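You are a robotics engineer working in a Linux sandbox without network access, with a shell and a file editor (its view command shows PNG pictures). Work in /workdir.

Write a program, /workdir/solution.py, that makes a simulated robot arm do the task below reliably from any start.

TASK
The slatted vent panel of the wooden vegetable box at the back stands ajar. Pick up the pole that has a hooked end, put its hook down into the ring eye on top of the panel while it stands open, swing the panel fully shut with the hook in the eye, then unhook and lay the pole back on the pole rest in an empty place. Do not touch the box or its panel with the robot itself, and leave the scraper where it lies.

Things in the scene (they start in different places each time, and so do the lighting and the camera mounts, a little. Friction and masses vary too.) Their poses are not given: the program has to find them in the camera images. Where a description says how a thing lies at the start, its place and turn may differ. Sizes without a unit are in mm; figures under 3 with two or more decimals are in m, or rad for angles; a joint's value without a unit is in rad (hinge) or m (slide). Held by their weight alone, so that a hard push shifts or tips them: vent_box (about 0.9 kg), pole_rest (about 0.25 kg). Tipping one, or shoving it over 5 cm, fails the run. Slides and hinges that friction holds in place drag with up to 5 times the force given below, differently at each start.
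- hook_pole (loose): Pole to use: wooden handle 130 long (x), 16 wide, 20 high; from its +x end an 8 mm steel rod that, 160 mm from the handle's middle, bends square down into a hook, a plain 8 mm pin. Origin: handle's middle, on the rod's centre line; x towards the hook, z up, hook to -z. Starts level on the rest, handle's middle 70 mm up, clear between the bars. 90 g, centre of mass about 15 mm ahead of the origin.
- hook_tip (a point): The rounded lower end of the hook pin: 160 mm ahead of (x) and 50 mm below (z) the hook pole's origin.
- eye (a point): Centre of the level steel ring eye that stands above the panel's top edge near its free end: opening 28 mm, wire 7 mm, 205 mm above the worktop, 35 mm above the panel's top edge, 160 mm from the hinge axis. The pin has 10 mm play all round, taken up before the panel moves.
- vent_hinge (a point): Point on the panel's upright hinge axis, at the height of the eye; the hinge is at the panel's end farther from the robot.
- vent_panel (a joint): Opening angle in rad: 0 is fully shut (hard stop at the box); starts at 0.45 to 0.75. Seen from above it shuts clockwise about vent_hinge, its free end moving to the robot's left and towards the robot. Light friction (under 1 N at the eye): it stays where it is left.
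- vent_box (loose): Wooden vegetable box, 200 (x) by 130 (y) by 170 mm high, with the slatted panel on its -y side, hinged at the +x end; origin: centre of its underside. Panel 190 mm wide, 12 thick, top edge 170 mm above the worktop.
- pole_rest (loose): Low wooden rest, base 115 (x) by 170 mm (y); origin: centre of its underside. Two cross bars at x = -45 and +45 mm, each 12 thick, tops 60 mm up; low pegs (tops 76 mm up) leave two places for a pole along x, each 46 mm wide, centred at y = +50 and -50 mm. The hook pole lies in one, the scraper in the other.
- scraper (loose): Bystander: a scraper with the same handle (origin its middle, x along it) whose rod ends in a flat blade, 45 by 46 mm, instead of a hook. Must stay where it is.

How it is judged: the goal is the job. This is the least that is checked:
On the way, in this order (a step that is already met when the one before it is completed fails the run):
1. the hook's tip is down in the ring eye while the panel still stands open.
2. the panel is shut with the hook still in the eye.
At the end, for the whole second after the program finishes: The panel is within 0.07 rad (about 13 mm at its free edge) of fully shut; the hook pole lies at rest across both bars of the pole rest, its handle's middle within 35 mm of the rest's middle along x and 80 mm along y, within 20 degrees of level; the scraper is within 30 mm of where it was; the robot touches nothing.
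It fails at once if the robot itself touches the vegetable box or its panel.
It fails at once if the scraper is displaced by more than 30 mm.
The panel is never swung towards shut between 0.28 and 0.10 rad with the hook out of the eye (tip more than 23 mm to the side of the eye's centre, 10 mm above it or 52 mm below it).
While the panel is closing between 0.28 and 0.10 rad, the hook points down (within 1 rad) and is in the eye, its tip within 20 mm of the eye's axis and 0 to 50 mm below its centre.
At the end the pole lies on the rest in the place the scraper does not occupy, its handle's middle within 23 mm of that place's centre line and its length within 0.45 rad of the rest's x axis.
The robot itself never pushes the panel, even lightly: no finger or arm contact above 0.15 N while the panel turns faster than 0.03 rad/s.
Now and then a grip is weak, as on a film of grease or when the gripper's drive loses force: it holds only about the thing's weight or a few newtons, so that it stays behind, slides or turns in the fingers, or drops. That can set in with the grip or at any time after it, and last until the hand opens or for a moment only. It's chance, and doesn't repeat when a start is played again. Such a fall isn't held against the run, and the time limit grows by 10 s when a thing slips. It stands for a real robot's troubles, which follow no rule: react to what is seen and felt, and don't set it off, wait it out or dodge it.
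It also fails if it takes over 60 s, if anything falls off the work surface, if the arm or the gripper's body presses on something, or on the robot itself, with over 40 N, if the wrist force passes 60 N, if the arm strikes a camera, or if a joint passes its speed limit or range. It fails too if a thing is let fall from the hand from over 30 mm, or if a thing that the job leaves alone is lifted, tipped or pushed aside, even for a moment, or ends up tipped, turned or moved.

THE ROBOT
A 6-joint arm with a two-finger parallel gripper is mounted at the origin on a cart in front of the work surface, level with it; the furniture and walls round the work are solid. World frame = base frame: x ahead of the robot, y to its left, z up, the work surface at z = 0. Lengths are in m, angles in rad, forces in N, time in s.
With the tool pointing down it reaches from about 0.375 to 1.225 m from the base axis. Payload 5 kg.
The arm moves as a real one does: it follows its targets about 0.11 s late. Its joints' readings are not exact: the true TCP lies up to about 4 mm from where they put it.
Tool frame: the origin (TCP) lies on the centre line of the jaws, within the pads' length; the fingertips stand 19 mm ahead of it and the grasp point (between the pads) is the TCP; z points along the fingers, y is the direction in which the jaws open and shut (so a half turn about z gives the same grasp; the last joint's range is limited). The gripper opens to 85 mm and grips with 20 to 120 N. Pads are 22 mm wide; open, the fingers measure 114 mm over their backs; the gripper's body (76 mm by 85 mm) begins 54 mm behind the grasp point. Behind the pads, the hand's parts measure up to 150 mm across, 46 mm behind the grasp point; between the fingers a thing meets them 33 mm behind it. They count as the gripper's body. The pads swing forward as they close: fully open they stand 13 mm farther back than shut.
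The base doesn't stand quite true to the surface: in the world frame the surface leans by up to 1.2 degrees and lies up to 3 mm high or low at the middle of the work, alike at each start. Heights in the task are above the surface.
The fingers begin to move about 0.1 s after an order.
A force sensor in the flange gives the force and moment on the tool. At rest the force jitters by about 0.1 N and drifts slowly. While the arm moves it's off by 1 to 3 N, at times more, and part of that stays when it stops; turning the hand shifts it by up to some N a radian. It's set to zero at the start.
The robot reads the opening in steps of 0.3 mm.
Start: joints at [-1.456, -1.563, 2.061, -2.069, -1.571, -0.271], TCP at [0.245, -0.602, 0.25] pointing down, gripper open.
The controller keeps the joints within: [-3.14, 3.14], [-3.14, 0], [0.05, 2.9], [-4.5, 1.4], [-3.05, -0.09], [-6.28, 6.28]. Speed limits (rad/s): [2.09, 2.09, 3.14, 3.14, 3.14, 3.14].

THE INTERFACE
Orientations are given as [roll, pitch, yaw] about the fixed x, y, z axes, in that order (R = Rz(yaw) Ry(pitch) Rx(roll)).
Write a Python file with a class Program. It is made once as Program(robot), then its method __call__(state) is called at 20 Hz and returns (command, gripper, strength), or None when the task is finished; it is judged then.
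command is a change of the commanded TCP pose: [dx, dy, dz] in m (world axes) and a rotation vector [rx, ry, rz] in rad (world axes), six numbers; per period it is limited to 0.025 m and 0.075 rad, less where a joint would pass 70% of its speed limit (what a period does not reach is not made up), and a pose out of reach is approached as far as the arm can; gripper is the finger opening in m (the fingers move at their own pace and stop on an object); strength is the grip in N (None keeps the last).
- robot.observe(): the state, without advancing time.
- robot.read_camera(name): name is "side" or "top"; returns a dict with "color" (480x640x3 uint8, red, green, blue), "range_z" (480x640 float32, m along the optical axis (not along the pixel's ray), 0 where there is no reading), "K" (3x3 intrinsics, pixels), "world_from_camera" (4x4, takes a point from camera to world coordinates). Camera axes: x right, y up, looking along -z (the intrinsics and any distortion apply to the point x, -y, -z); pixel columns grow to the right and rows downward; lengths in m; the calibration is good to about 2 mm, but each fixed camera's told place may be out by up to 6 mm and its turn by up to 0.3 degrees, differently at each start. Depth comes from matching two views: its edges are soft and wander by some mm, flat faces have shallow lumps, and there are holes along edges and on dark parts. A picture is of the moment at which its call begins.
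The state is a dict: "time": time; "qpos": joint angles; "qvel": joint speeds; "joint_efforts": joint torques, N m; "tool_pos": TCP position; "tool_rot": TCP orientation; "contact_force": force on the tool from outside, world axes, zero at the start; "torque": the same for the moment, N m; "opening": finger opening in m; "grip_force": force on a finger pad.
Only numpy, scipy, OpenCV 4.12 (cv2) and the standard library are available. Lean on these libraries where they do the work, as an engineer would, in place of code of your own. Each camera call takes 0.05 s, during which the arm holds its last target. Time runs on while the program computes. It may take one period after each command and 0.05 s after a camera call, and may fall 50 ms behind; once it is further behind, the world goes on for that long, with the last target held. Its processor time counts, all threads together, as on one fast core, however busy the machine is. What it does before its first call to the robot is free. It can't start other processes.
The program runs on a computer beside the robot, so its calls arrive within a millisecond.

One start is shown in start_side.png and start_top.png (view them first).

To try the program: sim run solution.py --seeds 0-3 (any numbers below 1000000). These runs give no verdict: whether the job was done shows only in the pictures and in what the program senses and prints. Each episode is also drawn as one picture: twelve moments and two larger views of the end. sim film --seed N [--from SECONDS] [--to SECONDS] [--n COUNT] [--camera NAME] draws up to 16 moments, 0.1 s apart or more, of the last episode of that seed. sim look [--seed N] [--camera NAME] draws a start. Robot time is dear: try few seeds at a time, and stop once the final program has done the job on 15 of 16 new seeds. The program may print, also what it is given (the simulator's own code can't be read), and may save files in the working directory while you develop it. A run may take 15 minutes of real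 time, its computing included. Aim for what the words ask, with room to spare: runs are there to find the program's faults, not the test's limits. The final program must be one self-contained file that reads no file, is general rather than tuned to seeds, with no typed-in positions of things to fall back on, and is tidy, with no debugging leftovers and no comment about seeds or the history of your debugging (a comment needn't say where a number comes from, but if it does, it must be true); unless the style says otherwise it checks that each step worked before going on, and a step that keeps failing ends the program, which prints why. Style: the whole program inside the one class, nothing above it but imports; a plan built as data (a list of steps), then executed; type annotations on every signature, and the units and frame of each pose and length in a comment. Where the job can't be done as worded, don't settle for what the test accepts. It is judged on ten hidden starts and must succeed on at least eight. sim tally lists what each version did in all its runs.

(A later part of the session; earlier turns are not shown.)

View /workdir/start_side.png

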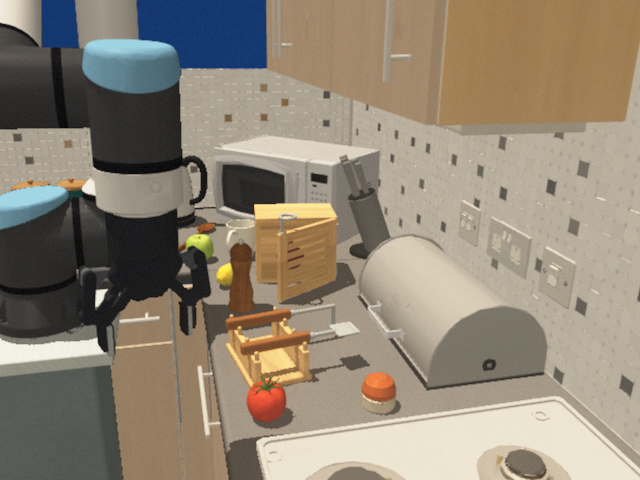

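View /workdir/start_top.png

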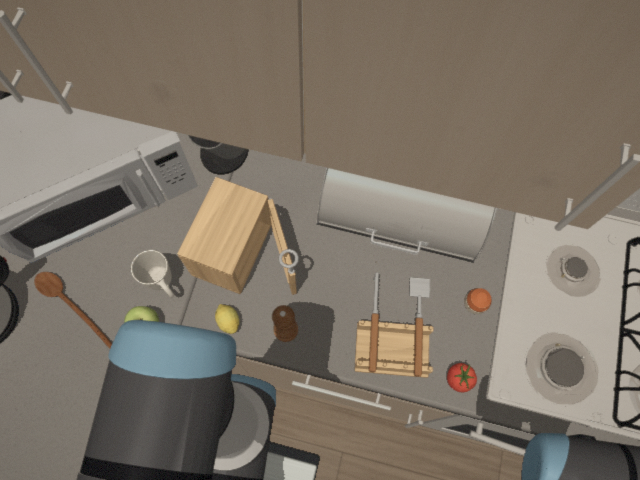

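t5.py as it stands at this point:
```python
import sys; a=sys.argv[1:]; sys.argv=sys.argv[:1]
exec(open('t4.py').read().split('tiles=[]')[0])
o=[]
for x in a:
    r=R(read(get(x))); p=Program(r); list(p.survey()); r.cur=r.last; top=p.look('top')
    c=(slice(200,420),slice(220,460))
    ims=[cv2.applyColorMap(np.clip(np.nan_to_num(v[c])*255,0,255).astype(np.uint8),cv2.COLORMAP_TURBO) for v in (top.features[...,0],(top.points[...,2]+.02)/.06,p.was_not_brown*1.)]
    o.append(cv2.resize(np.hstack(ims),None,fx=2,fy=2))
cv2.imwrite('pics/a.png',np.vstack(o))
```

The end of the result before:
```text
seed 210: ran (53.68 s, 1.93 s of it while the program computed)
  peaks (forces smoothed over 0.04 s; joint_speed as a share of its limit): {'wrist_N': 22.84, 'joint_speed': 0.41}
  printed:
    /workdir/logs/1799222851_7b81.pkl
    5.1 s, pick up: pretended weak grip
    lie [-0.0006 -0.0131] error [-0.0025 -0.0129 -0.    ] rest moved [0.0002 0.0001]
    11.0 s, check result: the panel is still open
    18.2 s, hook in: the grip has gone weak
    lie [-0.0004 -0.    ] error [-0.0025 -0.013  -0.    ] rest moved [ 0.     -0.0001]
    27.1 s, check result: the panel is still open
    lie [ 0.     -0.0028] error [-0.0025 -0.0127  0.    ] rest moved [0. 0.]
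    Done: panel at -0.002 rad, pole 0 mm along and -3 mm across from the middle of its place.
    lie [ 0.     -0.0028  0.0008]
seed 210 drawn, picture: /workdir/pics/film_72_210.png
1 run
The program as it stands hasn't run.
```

```bash
cd /workdir; md5sum solution.py; sim run solution.py --seeds 300-307 | grep -v -e printed -e drawn; sim tally | tail -1
```

```text
b09b05232b86490aa4067ab36038153b  solution.py
seed 300: ran (26.12 s, 0.92 s of it while the program computed)
  peaks (forces smoothed over 0.04 s; joint_speed as a share of its limit): {'wrist_N': 20.17, 'joint_speed': 0.37}
    Done: panel at -0.007 rad, pole 1 mm along and -0 mm across from the middle of its place.
seed 301: ran (27.87 s, 1.07 s of it while the program computed)
  peaks (forces smoothed over 0.04 s; joint_speed as a share of its limit): {'wrist_N': 14.02, 'joint_speed': 0.37}
    Done: panel at -0.005 rad, pole -0 mm along and -0 mm across from the middle of its place.
seed 302: ran (41.9 s, 1.4 s of it while the program computed)
  peaks (forces smoothed over 0.04 s; joint_speed as a share of its limit): {'wrist_N': 18.87, 'joint_speed': 0.39}
    7.3 s, hook in: the grip has gone weak
    15.7 s, check result: the panel is still open
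    Done: panel at 0.000 rad, pole 2 mm along and -1 mm across from the middle of its place.
seed 303: ran (27.92 s, 1.02 s of it while the program computed)
  peaks (forces smoothed over 0.04 s; joint_speed as a share of its limit): {'wrist_N': 22.3, 'joint_speed': 0.41}
    Done: panel at 0.003 rad, pole -1 mm along and -10 mm across from the middle of its place.
seed 304: ran (27.32 s, 0.97 s of it while the program computed)
  peaks (forces smoothed over 0.04 s; joint_speed as a share of its limit): {'wrist_N': 28.29, 'joint_speed': 0.56}
    Done: panel at -0.006 rad, pole 2 mm along and 7 mm across from the middle of its place.
seed 305: ran (27.17 s, 0.97 s of it while the program computed)
  peaks (forces smoothed over 0.04 s; joint_speed as a share of its limit): {'wrist_N': 18.7, 'joint_speed': 0.38}
    Done: panel at 0.000 rad, pole -1 mm along and -1 mm across from the middle of its place.
seed 306: ran (28.01 s, 1.01 s of it while the program computed)
  peaks (forces smoothed over 0.04 s; joint_speed as a share of its limit): {'wrist_N': 23.27, 'joint_speed': 0.37}
    Done: panel at 0.003 rad, pole -1 mm along and 0 mm across from the middle of its place.
seed 307: ran (28.07 s, 0.97 s of it while the program computed)
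  peaks (forces smoothed over 0.04 s; joint_speed as a share of its limit): {'wrist_N': 19.6, 'joint_speed': 0.39}
    Done: panel at -0.003 rad, pole -1 mm along and -2 mm across from the middle of its place.
8 run
version 21, solution.py as it stands: 8 runs, on seeds 300-307; peak wrist force 28 N, highest fall 0 mm, largest shift of a thing to be left alone 0 mm
```

```bash
cd /workdir; sim run solution.py --seeds 308-315 | grep -v -e printed -e drawn; sim tally | tail -1; md5sum solution.py; for s in $(seq 300 315); do f=$(sim film --seed $s --camera top --n 2 | sed 's/picture: //'); cp $f cmp/$s.png; done; python3 -c "
import cv2,numpy as np
t=[]
for s in range(300,316):
    im=cv2.imread(f'cmp/{s}.png')
    a,b=im[:450,:600],im[:450,600:1200]
    f=lambda x:np.clip((np.log((x[...,2]+4.)/(x[...,0]+4.))-.1)*220,0,255)
    o=np.dstack([f(b),f(b),f(a)]).astype(np.uint8)[115:385,130:490]
    o=cv2.resize(o,None,fx=1.33,fy=1.33,interpolation=cv2.INTER_CUBIC); cv2.putText(o,str(s),(5,22),0,.8,(0,255,255),2); t.append(o)
cv2.imwrite('pics/a.png',np.vstack([np.hstack(t[i:i+4]) for i in range(0,16,4)]))"
```

View /workdir/pics/a.png

```text
seed 308: ran (47.68 s, 1.63 s of it while the program computed)
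  peaks (forces smoothed over 0.04 s; joint_speed as a share of its limit): {'wrist_N': 16.34, 'joint_speed': 0.34}
    5.3 s, pick up: the grip has gone weak
    11.5 s, check result: the panel is still open
    16.0 s, pick up: the grip has gone weak
    21.6 s, check result: the panel is still open
    Done: panel at -0.004 rad, pole 1 mm along and -1 mm across from the middle of its place.
seed 309: ran (26.48 s, 1.03 s of it while the program computed)
  peaks (forces smoothed over 0.04 s; joint_speed as a share of its limit): {'wrist_N': 14.21, 'joint_speed': 0.38}
    Done: panel at -0.008 rad, pole -0 mm along and -4 mm across from the middle of its place.
seed 310: ran (51.61 s, 1.76 s of it while the program computed)
  peaks (forces smoothed over 0.04 s; joint_speed as a share of its limit): {'wrist_N': 18.82, 'joint_speed': 0.43}
    13.6 s, swing shut: the eye is not in sight
    14.0 s, unhook: the eye is not in sight
    25.2 s, check result: the panel is still open
    Done: panel at 0.024 rad, pole -1 mm along and -4 mm across from the middle of its place.
seed 311: ran (27.09 s, 0.99 s of it while the program computed)
  peaks (forces smoothed over 0.04 s; joint_speed as a share of its limit): {'wrist_N': 23.76, 'joint_speed': 0.37}
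    Done: panel at 0.001 rad, pole -1 mm along and -4 mm across from the middle of its place.
seed 312: ran (27.86 s, 0.81 s of it while the program computed)
  peaks (forces smoothed over 0.04 s; joint_speed as a share of its limit): {'wrist_N': 17.42, 'joint_speed': 0.38}
    Done: panel at -0.004 rad, pole 2 mm along and 1 mm across from the middle of its place.
seed 313: ran (27.4 s, 0.9 s of it while the program computed)
  peaks (forces smoothed over 0.04 s; joint_speed as a share of its limit): {'wrist_N': 14.55, 'joint_speed': 0.42}
    Done: panel at 0.000 rad, pole 6 mm along and -3 mm across from the middle of its place.
seed 314: ran (28.48 s, 0.93 s of it while the program computed)
  peaks (forces smoothed over 0.04 s; joint_speed as a share of its limit): {'wrist_N': 17.61, 'joint_speed': 0.44}
    Done: panel at 0.008 rad, pole -1 mm along and -1 mm across from the middle of its place.
seed 315: ran (27.8 s, 1.1 s of it while the program computed)
  peaks (forces smoothed over 0.04 s; joint_speed as a share of its limit): {'wrist_N': 17.09, 'joint_speed': 0.44}
    Done: panel at 0.000 rad, pole 0 mm along and -1 mm across from the middle of its place.
8 run
version 21, solution.py as it stands: 16 runs, on seeds 300-315; peak wrist force 28 N, highest fall 0 mm, largest shift of a thing to be left alone 0 mm
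b09b05232b86490aa4067ab36038153b  solution.py
```

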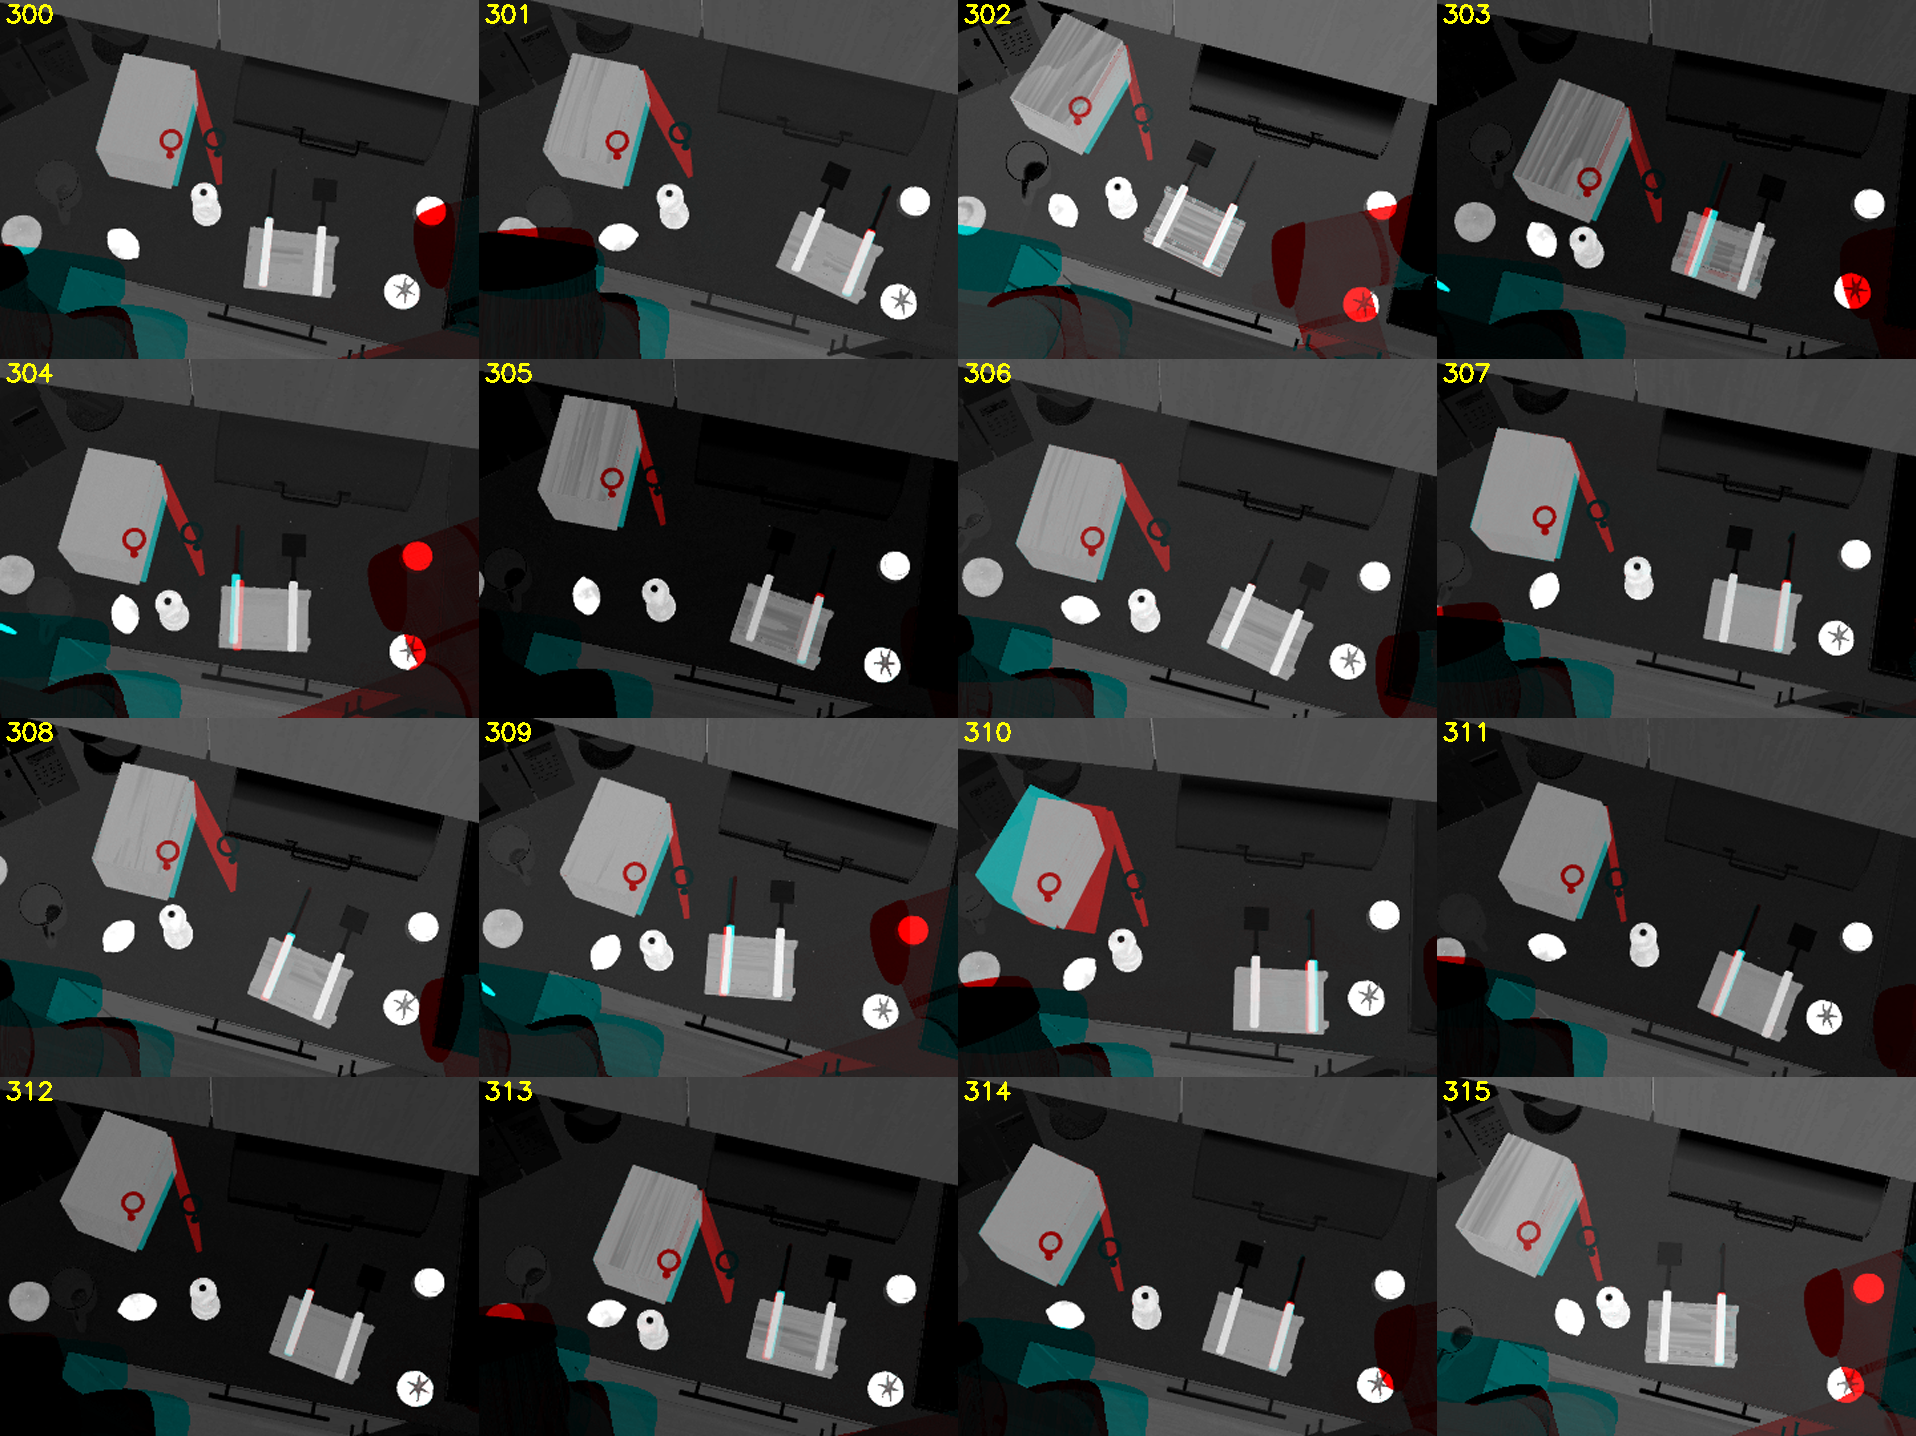

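```bash
cd /workdir && md5sum solution.py && cat solution.py
```

```bash
cd /workdir && sim film --seed 310 --camera top --from 9 --to 15 --n 16; cat logwrap.txt; cat rl.py; cat fr.py; cat ed.py; sim tally | tail -30
```

```text
b09b05232b86490aa4067ab36038153b  solution.py
import itertools
from dataclasses import dataclass, replace
from typing import Any, Callable, Generator, Iterator, Optional, Sequence

import cv2
import numpy as np
from scipy.optimize import differential_evolution, least_squares
from scipy.spatial.transform import Rotation


class Program:
    """Shuts the vent panel with the hook pole and lays the pole back on its rest.

    Lengths are in m, angles in rad, forces in N, times in s. A pose is a 4x4 matrix.
    Unless a comment names another frame, poses and points are in the surface frame: the
    world frame leant so that the worktop is z = 0. The hand frame is the tool frame turned
    half round its x axis, so that its z points up when the fingers point down. The pole,
    box and rest frames are those of the task. Search spans are as described at `fit`.
    """

    class Failed(Exception):
        """A step did not have the effect it should have."""

    @dataclass
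    class Step:
        name: str
        action: Callable[[], Iterator[np.ndarray]]  # yields one command per period
        needed: Optional[Callable[[], bool]]  # the step is skipped when this says no
        fallback: str  # the step to go on from when this one fails

    @dataclass
    class View:
        camera: np.ndarray  # the camera's centre, m
        projection: np.ndarray  # 3x4, surface frame to pixels
        features: np.ndarray  # per pixel: warmth (0 on the worktop), brightness (1 on it)
        points: np.ndarray  # per pixel: the point seen, m, NaN without a reading

    @dataclass
    class Solid:
        corners: np.ndarray  # of a convex body, m, in its owner's frame
        radius: float  # the body is grown by this all round, m
        contrast: tuple  # weights of its outline's step in warmth, brightness, |brightness|

    PERIOD = 0.05  # s
    TRIES = 4  # failures of one step that end the program

    # The robot.
    FLIP = np.diag([1.0, -1.0, -1.0, 1.0])  # hand frame <-> tool frame
    FIRM, HARDEST = 80.0, 120.0  # grips, N
    JAWS_OPEN = 0.050  # m
    PAD_GIVE = 0.001  # of both pads under a firm grip, m
    FORCE_NOISE = 3.0  # the wrist sensor's error while the arm moves, N
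    MIN_REACH = 0.375  # of the hand from the base axis, m
    # The open hand as columns that reach up from a height: half x, half y, height, m, hand frame.
    HAND_COLUMNS = ((0.019, 0.045, -0.022), (0.028, 0.075, 0.040), (0.045, 0.050, 0.050), (0.065, 0.065, 0.150))

    # The things.
    TIP = np.array([0.160, 0.0, -0.050])  # hook tip, m, pole frame
    BALANCE = 0.015  # centre of mass, m along the pole frame's x
    HANDLE_SECTION = (0.016, 0.020)  # width and height, m
    BOX_HEIGHT = 0.170  # m above the worktop
    HINGE = np.array([0.096, -0.072, 0.205])  # hinge axis at the eye's height, m, box frame
    EYE_ARM = 0.160  # hinge axis to eye, m
    PLACES = ((0.0, 0.050, 0.070), (0.0, -0.050, 0.070))  # of a handle's middle, m, rest frame

    # The way the job is done.
    BAR_GAP = 0.018  # how far along the rest's x from its middle the fingers clear the bars, m
    APPROACH_HEIGHT = 0.240  # of the empty hand, m above the worktop; the fingers clear the eye
    TRAVEL_HEIGHT = 0.290  # of the hand with the pole, m above the worktop; the tip clears the eye
    HOOK_DEPTH = 0.020  # tip below the eye's centre when hooked, m
    LEAD = 0.009  # of the pushing pin ahead of the eye's centre, m
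    MAX_SLIDE, MAX_TILT = 0.013, 0.12  # of the pole in the fingers, before it is gripped anew, m and rad
    SHUT = 0.012  # panel angle at which pushing ends, rad
    # Panel angle, rad, and load limit, N, of each push. The last ones feel for the stop.
    SWING_STAGES = ((0.32, 12.0), (0.05, 12.0), (-0.010, 1.5), (-0.010, 3.0), (-0.010, 6.0))

    def __init__(self, robot: Any) -> None:
        self.robot = robot
        self.state = robot.observe()
        self.surface = np.eye(4)  # the surface frame in the world frame
        self.shift = {"top": np.zeros(3), "side": np.zeros(3)}  # camera corrections, m
        self.white: dict[str, np.ndarray] = {}  # the worktop's colour in each camera
        self.first_warmth = np.zeros(0)  # the top picture at the start; infinite where the arm hid it
        self.obstacles = np.empty((0, 3))  # points seen while the arm was parked, m
        self.box = np.eye(4)  # pose of the box
        self.eye = np.zeros(3)  # centre of the ring, m
        self.rest = np.eye(4)  # pose of the rest
        self.place = np.eye(4)  # pose of the pole lying in the middle of its place
        self.pole = np.eye(4)  # pose of the pole when last seen, without its roll
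        self.quarters = 0  # the pole's roll in quarter turns; +1: hook to its left
        self.held = np.eye(4)  # pose of the pole in the hand frame, without its roll
        self.grasped = np.eye(4)  # the same, as it was at the grasp
        self.released: Optional[np.ndarray] = None  # hand pose at which the pole was left on the bars
        self.error = np.zeros(3)  # from where the arm has the pole to where the cameras see it, m
        self.target = np.eye(4)  # commanded hand pose
        self.opening = self.JAWS_OPEN  # commanded, m
        self.strength = self.FIRM  # commanded, N
        self.holding = False
        self.grip_sound = False  # the pads have kept their force since the grasp
        self.hooked = False
        self.shut = False

        # Shapes, m, in the frames of the eye, the box, the rest and the pole.
        steel, wood, lid = (-8.0, 0.0, 2.0), (4.0, 0.0, 0.0), (2.5, 2.5, 0.0)
        turn = np.linspace(0, 2 * np.pi, 17)
        circle = 0.0175 * np.c_[np.cos(turn), np.sin(turn), np.zeros_like(turn)]
        self.ring_model = [self.Solid(circle[i:i + 2], 0.0035, steel) for i in range(len(turn) - 1)]
        self.lid_model = [self.Solid(self.cuboid((0, 0, self.BOX_HEIGHT), (0.200, 0.130, 0)), 0, lid)]
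        self.rest_model = [self.Solid(self.cuboid((0, 0, 0.005), (0.115, 0.170, 0.010)), 0, wood)]
        self.handle_model = [self.Solid(self.cuboid((0, 0, 0), (0.126, 0.012, 0.016)), 0.002, wood)]
        self.rod_model = [self.Solid(np.array([[0.070, 0, 0], [0.160, 0, 0]]), 0.004, steel)]
        self.blade_model = [self.Solid(self.cuboid((0.142, 0, 0), (0.045, 0.046, 0)), 0, steel)]
        self.pin_model = [self.Solid(np.array([[0.160, 0, -0.006], [0.160, 0, -0.048]]), 0.004, steel)]
        self.pole_model = self.handle_model + self.rod_model + self.pin_model

        # After a slip the plan runs on to its end, which puts the pole back, and then starts over.
        self.plan = [
            self.Step("survey", self.survey, None, fallback="survey"),
            self.Step("pick up", self.pick_up, None, fallback="lay down"),
            self.Step("hook in", self.hook_in, self.can_work_panel, fallback="unhook"),
            self.Step("swing shut", self.swing_shut, self.can_work_panel, fallback="unhook"),
            self.Step("unhook", self.unhook, self.in_eye, fallback="unhook"),
            self.Step("lay down", self.lay_down, self.in_hand, fallback="lay down"),
            self.Step("let go", self.let_go, None, fallback="let go"),
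            self.Step("find pole", self.find_pole, None, fallback="find pole"),
            self.Step("check result", self.check_result, None, fallback="pick up"),
        ]
        self.commands = self.execute()

    def __call__(self, state: dict) -> Optional[tuple[np.ndarray, float, float]]:
        self.state = state
        command = next(self.commands, None)
        return None if command is None else (command, self.opening, self.strength)

    def execute(self) -> Iterator[np.ndarray]:
        """Works through the plan, going on from a step's fallback when it fails."""
        names = [step.name for step in self.plan]
        failures = dict.fromkeys(names, 0)
        index = 0
        while index < len(self.plan):
            step = self.plan[index]
            index += 1
            try:
                if step.needed is None or step.needed():
                    yield from step.action()
            except self.Failed as why:
                failures[step.name] += 1
                print(f"{self.state['time']:.1f} s, {step.name}: {why}")
                if failures[step.name] >= self.TRIES:
                    print(f"Giving up: '{step.name}' keeps failing: {why}.")
                    return
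                index = names.index(step.fallback)
        along, across = 1000 * self.lie()[:2, 3]
        print(f"Done: panel at {self.panel_angle():.3f} rad, "
              f"pole {along:.0f} mm along and {across:.0f} mm across from the middle of its place.")

    def require(self, condition: bool, complaint: str) -> None:
        if not condition:
            raise self.Failed(complaint)

    def can_work_panel(self) -> bool:
        return not self.shut and self.quarters == 0 and self.tilt() < self.MAX_TILT

    def in_eye(self) -> bool:
        return self.hooked and self.holding

    def in_hand(self) -> bool:
        return self.holding

    # ---------------------------------------------------------------- steps

    def survey(self) -> Iterator[np.ndarray]:
        """Finds the worktop, the box, the eye, the rest and the hook pole."""
        yield from self.wait(self.PERIOD)
        self.find_worktop()
        self.target = self.hand()
        top = self.look("top")
        self.first_warmth = np.where(top.points[..., 2] > self.APPROACH_HEIGHT, np.inf, top.features[..., 0])
        self.find_box(top)
        self.find_eye(top, (0.45, 0.60, 0.75))
        self.align_side_camera()
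        self.find_rest(top)
        places = [self.rest @ self.pose(place) for place in self.PLACES]
        tools = [self.fit([top], self.pole_model, place, (0.025, 0.015, 0, 0, 0, 0.12)) for place in places]
        blades = [self.blade_score(top, tool) for tool, _ in tools]
        hook = int(np.argmin(blades))
        self.require(np.ptp(blades) > 0.25 and tools[hook][1] > 0.4, "cannot tell the hook pole from the scraper")
        self.place, self.pole = places[hook], tools[hook][0]

    def pick_up(self) -> Iterator[np.ndarray]:
        """Grips the handle and lifts it a little, to see whether it comes along."""
        from_place = self.in_place()
        grasp = self.pose(-self.error) @ (self.grasp_in_place() if from_place else self.grasp_astray())
        self.held = self.grasped = np.linalg.inv(grasp) @ self.pole
        yield from self.move_freely(self.raised(grasp, self.APPROACH_HEIGHT - grasp[2, 3]))
        yield from self.move_freely(self.raised(grasp, 0.030))
        self.require((yield from self.move(grasp, 0.05, limit=6.0)), "the fingers met something")
        yield from self.work_jaws(0.0)
        misfits = np.abs(self.state["opening"] + self.PAD_GIVE - np.array(self.HANDLE_SECTION))
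        self.require(misfits.min() < 0.0025, "the handle is not square between the pads")
        on_its_side = int(np.argmin(misfits))
        if self.quarters % 2 != on_its_side:  # the jaws know better; the side camera will tell the sign
            self.quarters = on_its_side
        self.holding = self.grip_sound = True
        self.require((yield from self.move(self.raised(grasp, 0.040), 0.10, limit=15.0)), "the pole is caught")
        if from_place:
            yield from self.sight_pole(from_top=False)
            self.check_seat()

    def hook_in(self) -> Iterator[np.ndarray]:
        """Lines the tip up over the eye by sight and lowers it in."""
        yaw = self.hooking_yaw()
        yield from self.travel(self.hand_for_tip(self.eye + (0, 0, 0.030), yaw))
        for _ in range(5):
            yield from self.sight_pole(from_top=True)
            self.check_seat()
            if np.hypot(*self.tip_offset()[:2]) < 0.003 and self.tip_offset()[2] < 0.020:
                break
            yield from self.move(self.hand_for_tip(self.eye + (0, 0, 0.014), yaw), 0.10, limit=4.0)
        else:
            raise self.Failed("the tip does not line up with the eye")
        self.hooked = True
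        down = self.hand_for_tip(self.eye - (0, 0, self.HOOK_DEPTH), yaw)
        self.require((yield from self.move(down, 0.05, limit=2.5)), "the hook met something")
        yield from self.check_hooked()

    def swing_shut(self) -> Iterator[np.ndarray]:
        """Leads the pin round the hinge, in stages, until the eye is seen at the stop."""
        for goal, limit in self.SWING_STAGES:
            if self.panel_angle() > max(goal, 0) + self.SHUT:
                yield from self.swing_to(goal, limit)
                yield from self.check_hooked()
        self.require(self.panel_angle() < 2 * self.SHUT, "the panel does not shut")
        self.shut = True

    def unhook(self) -> Iterator[np.ndarray]:
        """Centres the pin in the eye and lifts it straight out."""
        if not self.shut or not self.grip_sound:  # the last look is out of date
            yield from self.sight_hook_and_eye()
        centring = -self.tip_offset() * (1, 1, 0)
        if np.linalg.norm(centring) < 0.020:
            yield from self.move(self.pose(centring) @ self.target, 0.05, limit=12.0)
        clear = self.raised(self.target, max(0.035 - self.tip_offset()[2], 0))
        free = yield from self.move(clear, 0.10, limit=6.0)
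        yield from self.sight_hook_and_eye()
        self.require(free and self.tip_offset()[2] > 0.015, "the hook has not come out of the eye")
        self.hooked = False

    def lay_down(self) -> Iterator[np.ndarray]:
        """Carries the pole to its place and lowers it until the rest is felt."""
        away = np.linalg.inv(self.hand_for_place()) @ self.target  # hand pose, m, in the frame of its goal
        if np.hypot(*away[:2, 3]) > 0.030 or abs(self.yaw(away)) > 0.35:
            yield from self.travel(self.raised(self.hand_for_place(), 0.070))
        yield from self.sight_pole(from_top=False)
        if self.tilt() > self.MAX_TILT:  # pressing it on the bars turns it level in the fingers
            yield from self.move(self.raised(self.hand_for_place(), 0.004), 0.04, limit=12.0)
            yield from self.sight_pole(from_top=False)
        down = self.hand_for_place()
        if (yield from self.move(self.raised(down, 0.006), 0.10, limit=4.0)):
            if self.quarters:
                yield from self.perch_on_pegs()
                return
            yield from self.move(self.raised(down, -0.007), 0.012, limit=1.0)
        if self.hand()[2, 3] > down[2, 3] + 0.010:
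            yield from self.sight_pole(from_top=False)
            if self.pole[2, 3] > self.place[2, 3] + 0.010:
                yield from self.move(self.raised(self.target, 0.020), 0.10, limit=12.0)
                raise self.Failed("the pole stopped above the bars")

    def let_go(self) -> Iterator[np.ndarray]:
        """Opens the hand and parks it to the right of the rest, out of the cameras' way."""
        at_bars = self.quarters == 0 and np.linalg.norm((self.hand() - self.place)[:3, 3]) < 0.050
        self.released = self.hand() if at_bars else None
< truncated lines 275-552 >
... worktop's height in the world is known better than the camera's.
        self.shift["top"] = np.array([0, 0, -height])

    def align_side_camera(self) -> None:
        """Shifts the side camera so that it sees the eye where the top camera does."""
        seen, score = self.fit([self.look("side")], self.ring_model, self.pose(self.eye), (0.025, 0, 0.025, 0, 0, 0))
        self.require(score > 0.5, "the side camera does not show the eye")
        self.shift["side"] += self.eye - seen[:3, 3]

    def find_box(self, top: View) -> None:
        warmth, height = top.features[..., 0], top.points[..., 2]
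        lid = ((np.abs(height - self.BOX_HEIGHT) < 0.014) & (warmth > 0.08)).astype(np.uint8)
        lid = cv2.morphologyEx(lid, cv2.MORPH_CLOSE, np.ones((3, 3)))
        guess = self.find_rectangle(top, lid, self.BOX_HEIGHT, (0.200, 0.130))
        self.box, score = self.fit([top], self.lid_model, guess, (0.020, 0.020, 0, 0, 0, 0.15))
        self.require(score > 0.4, "the box is not in sight")

    def find_rest(self, top: View) -> None:
        guess = self.find_rectangle(top, top.features[..., 0] > 0.1, 0.010, (0.115, 0.170))
        self.rest, score = self.fit([top], self.rest_model, guess, (0.020, 0.020, 0, 0, 0, 0.10))
        self.require(score > 0.3, "the rest is not in sight")

    def find_eye(self, top: View, angles: Sequence[float]) -> None:
        """Searches for the ring along its arc, round each of the panel angles given, rad."""
        span = (0.007, 0.018, 0, 0, 0, 0)
        ring, score = self.best([self.fit([top], self.ring_model, self.eye_pose(angle), span) for angle in angles])
        self.require(score > 0.42, "the eye is not in sight")
        self.eye = ring[:3, 3]

    def find_rectangle(self, top: View, mask: np.ndarray, height: float, size: tuple[float, float]) -> np.ndarray:
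        """The pose on the worktop, x away from the robot, under the patch most like `size` at `height`, m."""
        mask = cv2.morphologyEx(mask.astype(np.uint8), cv2.MORPH_OPEN, np.ones((13, 13)))
        fits = []
        for contour in cv2.findContours(mask, cv2.RETR_EXTERNAL, cv2.CHAIN_APPROX_SIMPLE)[0]:
            centre, sides, degrees = cv2.minAreaRect(self.unproject(top, contour, height))
            for turn, measured in ((0, sides), (90, sides[::-1])):
                yaw = np.radians((degrees + turn + 90) % 180 - 90)
                fits.append((self.pose((*centre, 0), yaw), -np.abs(np.subtract(measured, size)).sum()))
        self.require(bool(fits), "nothing wooden is in sight")
        return self.best(fits)[0]

    def blade_score(self, top: View, tool: np.ndarray) -> float:
        """How well a scraper's blade fits at the end of the tool with this pose."""
        return self.fit([top], self.blade_model, tool, (0.008, 0.003, 0, 0, 0, 0))[1]

    def handle_guesses(self, top: View) -> Iterator[np.ndarray]:
        """The pole's place, then level poses where a brown bar of the handle's size has newly appeared."""
        yield self.place
        warmth = np.clip(top.features[..., 0], 0, 0.7)
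        bands = np.zeros((3, 61, 61), np.float32)  # the bar and its two flanks, in pixels
        for band, rows in zip(bands, (slice(28, 33), slice(20, 24), slice(37, 41))):
            band[rows, 5:56] = 1
        angles = np.arange(0.0, 180.0, 10.0)  # degrees, in the picture
        responses = []
        for angle in angles:
            kernels = [cv2.warpAffine(band, cv2.getRotationMatrix2D((30, 30), -angle, 1), (61, 61)) for band in bands]
            bar, left, right = (cv2.filter2D(warmth, -1, kernel / kernel.sum()) for kernel in kernels)
            responses.append(bar - np.maximum(left, right))
        height = cv2.dilate(np.nan_to_num(top.points[..., 2], nan=-1.0), np.ones((5, 5)))  # m
        new = warmth > cv2.dilate(self.first_warmth, np.ones((7, 7))) + 0.1
        response = np.max(responses, axis=0) * (new & (height > 0) & (height < self.BOX_HEIGHT))
        for _ in range(3):
            _, peak, _, (column, row) = cv2.minMaxLoc(response)
            if peak < 0.1:
                return
            angle = np.radians(angles[np.argmax([each[row, column] for each in responses])])
            ends = np.array([(column + k * np.cos(angle), row + k * np.sin(angle)) for k in (-20, 20)])  # pixels
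            level = height[row, column] - 0.005
            back, front = self.unproject(top, ends[None], level)[0]
            yield self.pose((*(back + front) / 2, level), np.arctan2(*(front - back)[::-1]))
            cv2.polylines(response, [ends.astype(np.int32)], False, 0, 13)

    def fit_lying_pole(self, top: View, side: View, guess: np.ndarray) -> tuple[np.ndarray, float]:
        """Fits the handle, then tries the rod at both ends and the hook on all sides.

        A thing with a blade, or without a steel rod, scores 0.
        """
        views = [top, side]
        handle, _ = self.fit(views, self.handle_model, guess, (0.030, 0.015, 0.025, 0, 0.45, 0.25))
        span = (0.008, 0.004, 0.004, 0, 0.08, 0.06)
        ends = [handle @ self.pose((0, 0, 0), yaw) for yaw in (0, np.pi)]
        shaft, _ = self.best([self.fit(views, self.handle_model + self.rod_model, end, span) for end in ends])
        rolls = [shaft @ self.pose((0, 0, 0), roll=quarters * np.pi / 2) for quarters in range(4)]
        rolled, _ = self.best([self.fit(views, self.pin_model, roll, (0.003, 0, 0, 0.7, 0, 0)) for roll in rolls])
        pole, score = self.fit(views, self.pole_model, rolled, span)
        _, rod = self.fit([top], self.rod_model, pole, (0, 0.001, 0, 0, 0, 0))
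        return pole, score * (rod > 0.45 and self.blade_score(top, self.without_roll(pole)) < 0.45)

    def fit_held_pole(self, views: list[View], quarters: int) -> tuple[np.ndarray, float]:
        """Fits the pole, rolled by so many quarter turns, near where the hand last held it."""
        turned = self.pose((0, 0, 0), roll=quarters * np.pi / 2)
        model = [replace(solid, corners=self.apply(turned, solid.corners)) for solid in self.pole_model]
        sideways = len(views) > 1  # the side camera alone cannot tell
        span = (0.015, 0.022 * sideways, 0.012, 0, 0.15, 0.04 * sideways)
        fits = [self.fit(views, model, self.hand() @ self.held, span)]
        if fits[0][1] < 0.55:  # it may have slid or turned a long way
            rough, _ = self.fit(views[:1], model, self.hand() @ self.held, (0.045, 0, 0.030, 0, 0.9, 0))
            fits.append(self.fit(views, model, rough, span))
        return self.best(fits)

    def sight_pole(self, from_top: bool) -> Generator[np.ndarray, None, View]:
        """Measures how the pole sits in the hand; returns the last view taken.

        Over the rest the arm hides the pole from the top camera. There it keeps its last sideways
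        offset, which is the camera's error against the arm's, and the side camera gives the remainder.
        """
        yield from self.wait(0.1)
        self.check_grip()
        views = [self.look(name) for name in (("side", "top") if from_top else ("side",))]
        if not from_top:
            self.held = self.pose(self.held[:3, 3], pitch=self.pitch(self.held))
        ways = sorted({self.quarters, -self.quarters})
        poles, scores = zip(*(self.fit_held_pole(views, quarters) for quarters in ways))
        best = int(np.argmax(scores))
        self.require(scores[best] > 0.4, "the pole is not to be seen in the hand")
        self.pole, self.quarters = poles[best], ways[best]
        self.held = np.linalg.inv(self.hand()) @ self.pole
        self.note_error(self.hand())
        return views[-1]

    def sight_hook_and_eye(self) -> Iterator[np.ndarray]:
        """Measures the pole in the hand, then the box and the eye in the same top picture."""
        top = yield from self.sight_pole(from_top=True)
        box, _ = self.fit([top], self.lid_model, self.box, (0.010, 0.010, 0, 0, 0, 0.06))
        if np.linalg.norm((box - self.box)[:2, 3]) > 0.003:  # dragged along with the panel
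            self.box = box
        self.find_eye(top, (self.panel_angle(), self.angle_about_hinge(self.apply(self.pole, self.TIP))))

    # ---------------------------------------------------------------- pictures

    def cloud(self, shot: dict) -> np.ndarray:
        """The point seen in each pixel, m, world frame."""
        depth, k = np.where(shot["range_z"] > 0, shot["range_z"], np.nan), shot["K"]
        rows, columns = np.indices(depth.shape)
        local = np.dstack([(columns - k[0, 2]) / k[0, 0] * depth, (k[1, 2] - rows) / k[1, 1] * depth, -depth])
        return self.apply(shot["world_from_camera"], local)

    def look(self, name: str) -> View:
        """Takes a picture. Warmth, log(red / blue), tells steel from wood in light and shade alike."""
        shot = self.robot.read_camera(name)
        from_world = self.pose(self.shift[name]) @ np.linalg.inv(self.surface)
        camera = from_world @ shot["world_from_camera"]
        colour = cv2.GaussianBlur(shot["color"].astype(np.float32) + 4, (3, 3), 0.6) / self.white[name]
        features = np.dstack([np.log(colour[..., 0] / colour[..., 2]), colour.mean(axis=2)])
        projection = shot["K"] @ np.diag([1, -1, -1]) @ np.linalg.inv(camera)[:3]
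        return self.View(camera[:3, 3], projection, features, self.apply(from_world, self.cloud(shot)))

    def pixels(self, view: View, points: np.ndarray) -> np.ndarray:
        """Column and row at which the points, m, appear."""
        image = self.apply(view.projection, points)
        return (image[..., :2] / image[..., 2:]).astype(np.float32)

    def unproject(self, view: View, pixels: np.ndarray, height: float) -> np.ndarray:
        """x and y, m, of what is seen in these pixels, if it lies at `height`, m."""
        plane = np.c_[view.projection[:, :2], view.projection[:, 2:] @ (height, 1)]
        return cv2.perspectiveTransform(pixels.astype(np.float32), np.linalg.inv(plane))

    def outline(self, view: View, model: list[Solid], pose: np.ndarray) -> tuple[np.ndarray, np.ndarray, np.ndarray]:
        """Points just inside and just outside the model's unhidden outline, m, model frame, and their weights."""
        spacing, margin = 0.004, 0.0025  # m
        camera = self.apply(np.linalg.inv(pose), view.camera)
        inner, outer, weights = [], [], []
        for solid in model:
            flat = self.pixels(view, self.apply(pose, solid.corners))
            hull = solid.corners[cv2.convexHull(flat, returnPoints=False).ravel()]
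            for start, end in zip(hull, np.roll(hull, -1, axis=0)):
                normal = np.cross(end - start, (start - camera) / np.linalg.norm(start - camera))
                count = int(np.linalg.norm(normal) / spacing + 0.9)
                if count:
                    normal /= np.linalg.norm(normal)
                    edge = start + np.outer((np.arange(count) + 0.5) / count, end - start) + solid.radius * normal
                    inner.append(edge - margin * normal)
                    outer.append(edge + margin * normal)
                    weights.append(np.tile(solid.contrast, (count, 1)))
        inner, outer, weights = np.vstack(inner), np.vstack(outer), np.vstack(weights)
        placed = self.apply(pose, inner)
        seen = cv2.remap(view.points, self.pixels(view, placed)[None], None, cv2.INTER_NEAREST)[0]
        hidden = np.linalg.norm(placed - view.camera, axis=1) - np.linalg.norm(seen - view.camera, axis=1) > 0.080
        shown = ~hidden | (hidden.mean() > 0.85)  # a few points alone would fit anything
        return inner[shown], outer[shown], weights[shown]

    def fit(self, views: list[View], model: list[Solid], guess: np.ndarray,
            span: Sequence[float]) -> tuple[np.ndarray, float]:
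        """The pose near `guess` at which the model's outline best meets the pictures, and a score up to 1.

        `span` bounds the search: x, y, z, m, and roll, pitch, yaw, rad, in the frame of `guess`.
        """
        outlines = [self.outline(view, model, guess) for view in views]
        free = np.flatnonzero(span)

        def poses(values: np.ndarray) -> tuple[np.ndarray, np.ndarray]:
            change = np.zeros((values.size // len(free), 6))
            change[:, free] = values.T
            turns = guess[:3, :3] @ Rotation.from_euler("xyz", change[:, 3:]).as_matrix()
            return turns, self.apply(guess, change[:, :3])

        def cost(values: np.ndarray) -> np.ndarray:
            turns, places = poses(values)
            scores = []
            for view, (inner, outer, weights) in zip(views, outlines):
                inside, outside = (
                    cv2.remap(view.features, self.pixels(view, points @ turns.transpose(0, 2, 1) + places[:, None]),
                              None, cv2.INTER_LINEAR, borderMode=cv2.BORDER_REPLICATE)
                    for points in (inner, outer))
                warmer, brighter = np.moveaxis(inside - outside, -1, 0)
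                contrast = warmer * weights[:, 0] + brighter * weights[:, 1] + np.abs(brighter) * weights[:, 2]
                scores.append(np.tanh(contrast))
            return -np.hstack(scores).mean(axis=1)

        result = differential_evolution(
            cost, [(-span[i], span[i]) for i in free], x0=np.zeros(len(free)), popsize=20, maxiter=50, tol=0.002,
            recombination=0.9, rng=0, polish=False, vectorized=True, updating="deferred")
        turns, places = poses(result.x)
        found = self.pose(places[0])
        found[:3, :3] = turns[0]
        return found, float(-result.fun)

    # ---------------------------------------------------------------- geometry

    @staticmethod
    def best(fits: Sequence[tuple[np.ndarray, float]]) -> tuple[np.ndarray, float]:
        return fits[int(np.argmax([score for _, score in fits]))]

    @staticmethod
    def cuboid(centre: Sequence[float], size: Sequence[float]) -> np.ndarray:
        return np.array(centre) + np.array(list(itertools.product((-0.5, 0.5), repeat=3))) * size

    @staticmethod
    def pose(position: Sequence[float], yaw: float = 0.0, pitch: float = 0.0, roll: float = 0.0) -> np.ndarray:
        matrix = np.eye(4)
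        matrix[:3, :3] = Rotation.from_euler("xyz", [roll, pitch, yaw]).as_matrix()
        matrix[:3, 3] = position
        return matrix

    @staticmethod
    def apply(matrix: np.ndarray, points: Any) -> np.ndarray:
        return np.asarray(points) @ matrix[:3, :3].T + matrix[:3, 3]

    @staticmethod
    def yaw(pose: np.ndarray) -> float:
        return float(np.arctan2(pose[1, 0], pose[0, 0]))

    @staticmethod
    def pitch(pose: np.ndarray) -> float:
        return float(-np.arcsin(pose[2, 0]))

    def without_roll(self, pose: np.ndarray) -> np.ndarray:
        return self.pose(pose[:3, 3], self.yaw(pose), self.pitch(pose))

    def raised(self, pose: np.ndarray, height: float) -> np.ndarray:
        """The pose moved by `height`, m, along the surface frame's z."""
        return self.pose((0, 0, height)) @ pose
```

```text
picture: /workdir/pics/part_37_310.png


import pickle as _pk, time as _tm
_Base = Program
class _Robot:
    def __init__(s, r, log): s.r=r; s.log=log
    def observe(s): return s.r.observe()
    def read_camera(s, n):
        st=s.r.observe(); f=s.r.read_camera(n); _pk.dump(('shot',n,st,dict(f,range_z=f['range_z'].astype(np.float16))),s.log) if s.log.tell()<5.5e7 else 0; return f
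class Program(_Base):
    def __init__(self, robot):
        name='/workdir/logs/%d_%s.pkl'%(_tm.time(),__import__('os').urandom(2).hex()); print(name)
        self._log=open(name,'wb',buffering=0)
        self._scores=[]
        super().__init__(_Robot(robot,self._log))
    def survey(self):
        yield from super().survey()
        self._note('scene box %s rest %s pole %s'%(self.box[:2,3].round(3),self.rest[:2,3].round(3),self.pole[:2,3].round(3)))
    def _note(self,t): _pk.dump(('note',self.state['time'],t),self._log)
    def fit(self, views, model, guess, span):
        r=super().fit(views,model,guess,span)
        _pk.dump(('fit',self.state['time'],[v.projection for v in views],[v.camera for v in views],[(m.corners,m.radius,m.contrast) for m in model],guess,span,r),self._log)
        return r
    def sight_pole(self,*a,**k):
        r=yield from super().sight_pole(*a,**k)
        self._note('held %s %s tipoff %s'%((self.held[:3,3]*1e3).round(1),Rotation.from_matrix(self.held[:3,:3]).as_euler('xyz').round(3),(self.tip_offset()*1e3).round(1)))
        return r
    def find_eye(self,*a):
        super().find_eye(*a); self._note('eye %s angle %.3f'%((self.eye*1e3).round(1),self.panel_angle()))
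    def __call__(self, state):
        try: r=super().__call__(state)
        except Exception:
            import traceback; print(traceback.format_exc()); r=None
        _pk.dump(('state',state,r,self.target),self._log)
        if r is None: print('lie',(np.linalg.inv(self.place)@self.pole)[:3,3].round(4))
        return r
import pickle,sys,glob,numpy as np
def read(f):
    out=[];h=open(f,'rb')
    try:
        while 1: out.append(pickle.load(h))
    except Exception: return out
def get(a): return sorted(glob.glob('/workdir/logs/*.pkl'))[int(a)] if len(a)<5 else '/workdir/logs/%s.pkl'%a
if __name__=='__main__':
    np.set_printoptions(suppress=True,linewidth=200)
    L=read(get(sys.argv[1])); t0,t1,k=(map(float,sys.argv[2:5]) if len(sys.argv)>2 else (0,0,1)); n=0; sc=[]
    for e in L:
        if e[0]=='fit': sc.append(round(e[-1][1],2))
        if e[0]=='note': print('%.2f'%e[1],e[2],sc); sc=[]
        if e[0]=='state' and t0<=e[1]['time']<t1:
            s=e[1];n+=1
            if n%k==0: print('  %.2f'%s['time'],(s['tool_pos']*1e3).round(1),'F',s['contact_force'].round(1),'T',s['torque'].round(2),'op %.1f g %.1f'%(s['opening']*1e3,s['grip_force']))
    print(sc)
from rl import *
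np.set_printoptions(suppress=True,precision=3)
for f in sorted(glob.glob('/workdir/logs/*.pkl'))[-int(sys.argv[1]):]:
    L=read(f); S=[e[1] for e in L if e[0]=='state']; N=[(e[1],float(e[2].split()[-1])) for e in L if e[0]=='note' and 'angle' in e[2]]
    k=[i for i,(t,a) in enumerate(N) if .29<a<.35]
    if not k: continue
    k=k[0]; tz=lambda a,b:np.array([s['torque'][2] for s in S if a<=s['time']<=b])
    z=tz(N[k-1][0]-.3,N[k-1][0]).mean()
    B=[e[-1][0] for e in L if e[0]=='fit' and len(e[4])==1 and abs(e[4][0][0][0,2]-.17)<1e-6]
    print(f[-19:-4],'drag N %.2f peak %.2f'%(-(np.median(tz(N[k][0]+.4,N[k+1][0]-.3))-z)/.145,-(tz(N[k][0],N[k+2][0]).min()-z)/.145),'box moved mm',(B[-1]-B[0])[:2,3]*1e3,round(B[-1][1,0]-B[0][1,0],3),'final',N[-1][1])
import re
s=open('/workdir/solution.py').read()
def rep(a,b):
    global s
    assert s.count(a)==1,(s.count(a),a); s=s.replace(a,b)
def meth(name,new):
    global s
    i=s.index("    def %s("%name)
    m=re.search(r"\n\n    (def |# ---|@)",s[i:]); s=s[:i]+new.strip('\n')+s[i+m.start():]
def save(): open('/workdir/solution.py','w').write(s)
versions 1-9: 28 runs
version 10, dev7.py: 1 runs, on seeds 7; peak wrist force 6 N, highest fall 163 mm, largest shift of a thing to be left alone 12 mm
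version 11, dev.py: 2 runs, on seeds 0-1; peak wrist force 8 N, highest fall 4 mm, largest shift of a thing to be left alone 9 mm
version 12, dev.py: 2 runs, on seeds 0-1; peak wrist force 18 N, highest fall 4 mm, largest shift of a thing to be left alone 4 mm
version 13, dev.py: 4 runs, on seeds 12-15; peak wrist force 17 N, highest fall 178 mm, largest shift of a thing to be left alone 1 mm
version 14, dev.py: 1 runs, on seeds 15; peak wrist force 23 N, highest fall 148 mm, largest shift of a thing to be left alone 4 mm
version 15, dev.py: 3 runs, on seeds 15-17; peak wrist force 6 N, highest fall 224 mm, largest shift of a thing to be left alone 2 mm
version 16, dev.py: 2 runs, on seeds 15,17; peak wrist force 23 N, highest fall 232 mm, largest shift of a thing to be left alone 1 mm
version 17, solution.py: 8 runs, on seeds 100-107; peak wrist force 24 N, highest fall 0 mm, largest shift of a thing to be left alone 0 mm
version 18, dev.py: 4 runs, on seeds 100-103; peak wrist force 25 N, highest fall 0 mm, largest shift of a thing to be left alone 0 mm
version 19, solution.py: 16 runs, on seeds 200-215; peak wrist force 29 N, highest fall 9 mm, largest shift of a thing to be left alone 13 mm
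version 20, dev.py: 1 runs, on seeds 210; peak wrist force 23 N, highest fall 0 mm, largest shift of a thing to be left alone 0 mm
version 21, solution.py as it stands: 16 runs, on seeds 300-315; peak wrist force 28 N, highest fall 0 mm, largest shift of a thing to be left alone 0 mm
```

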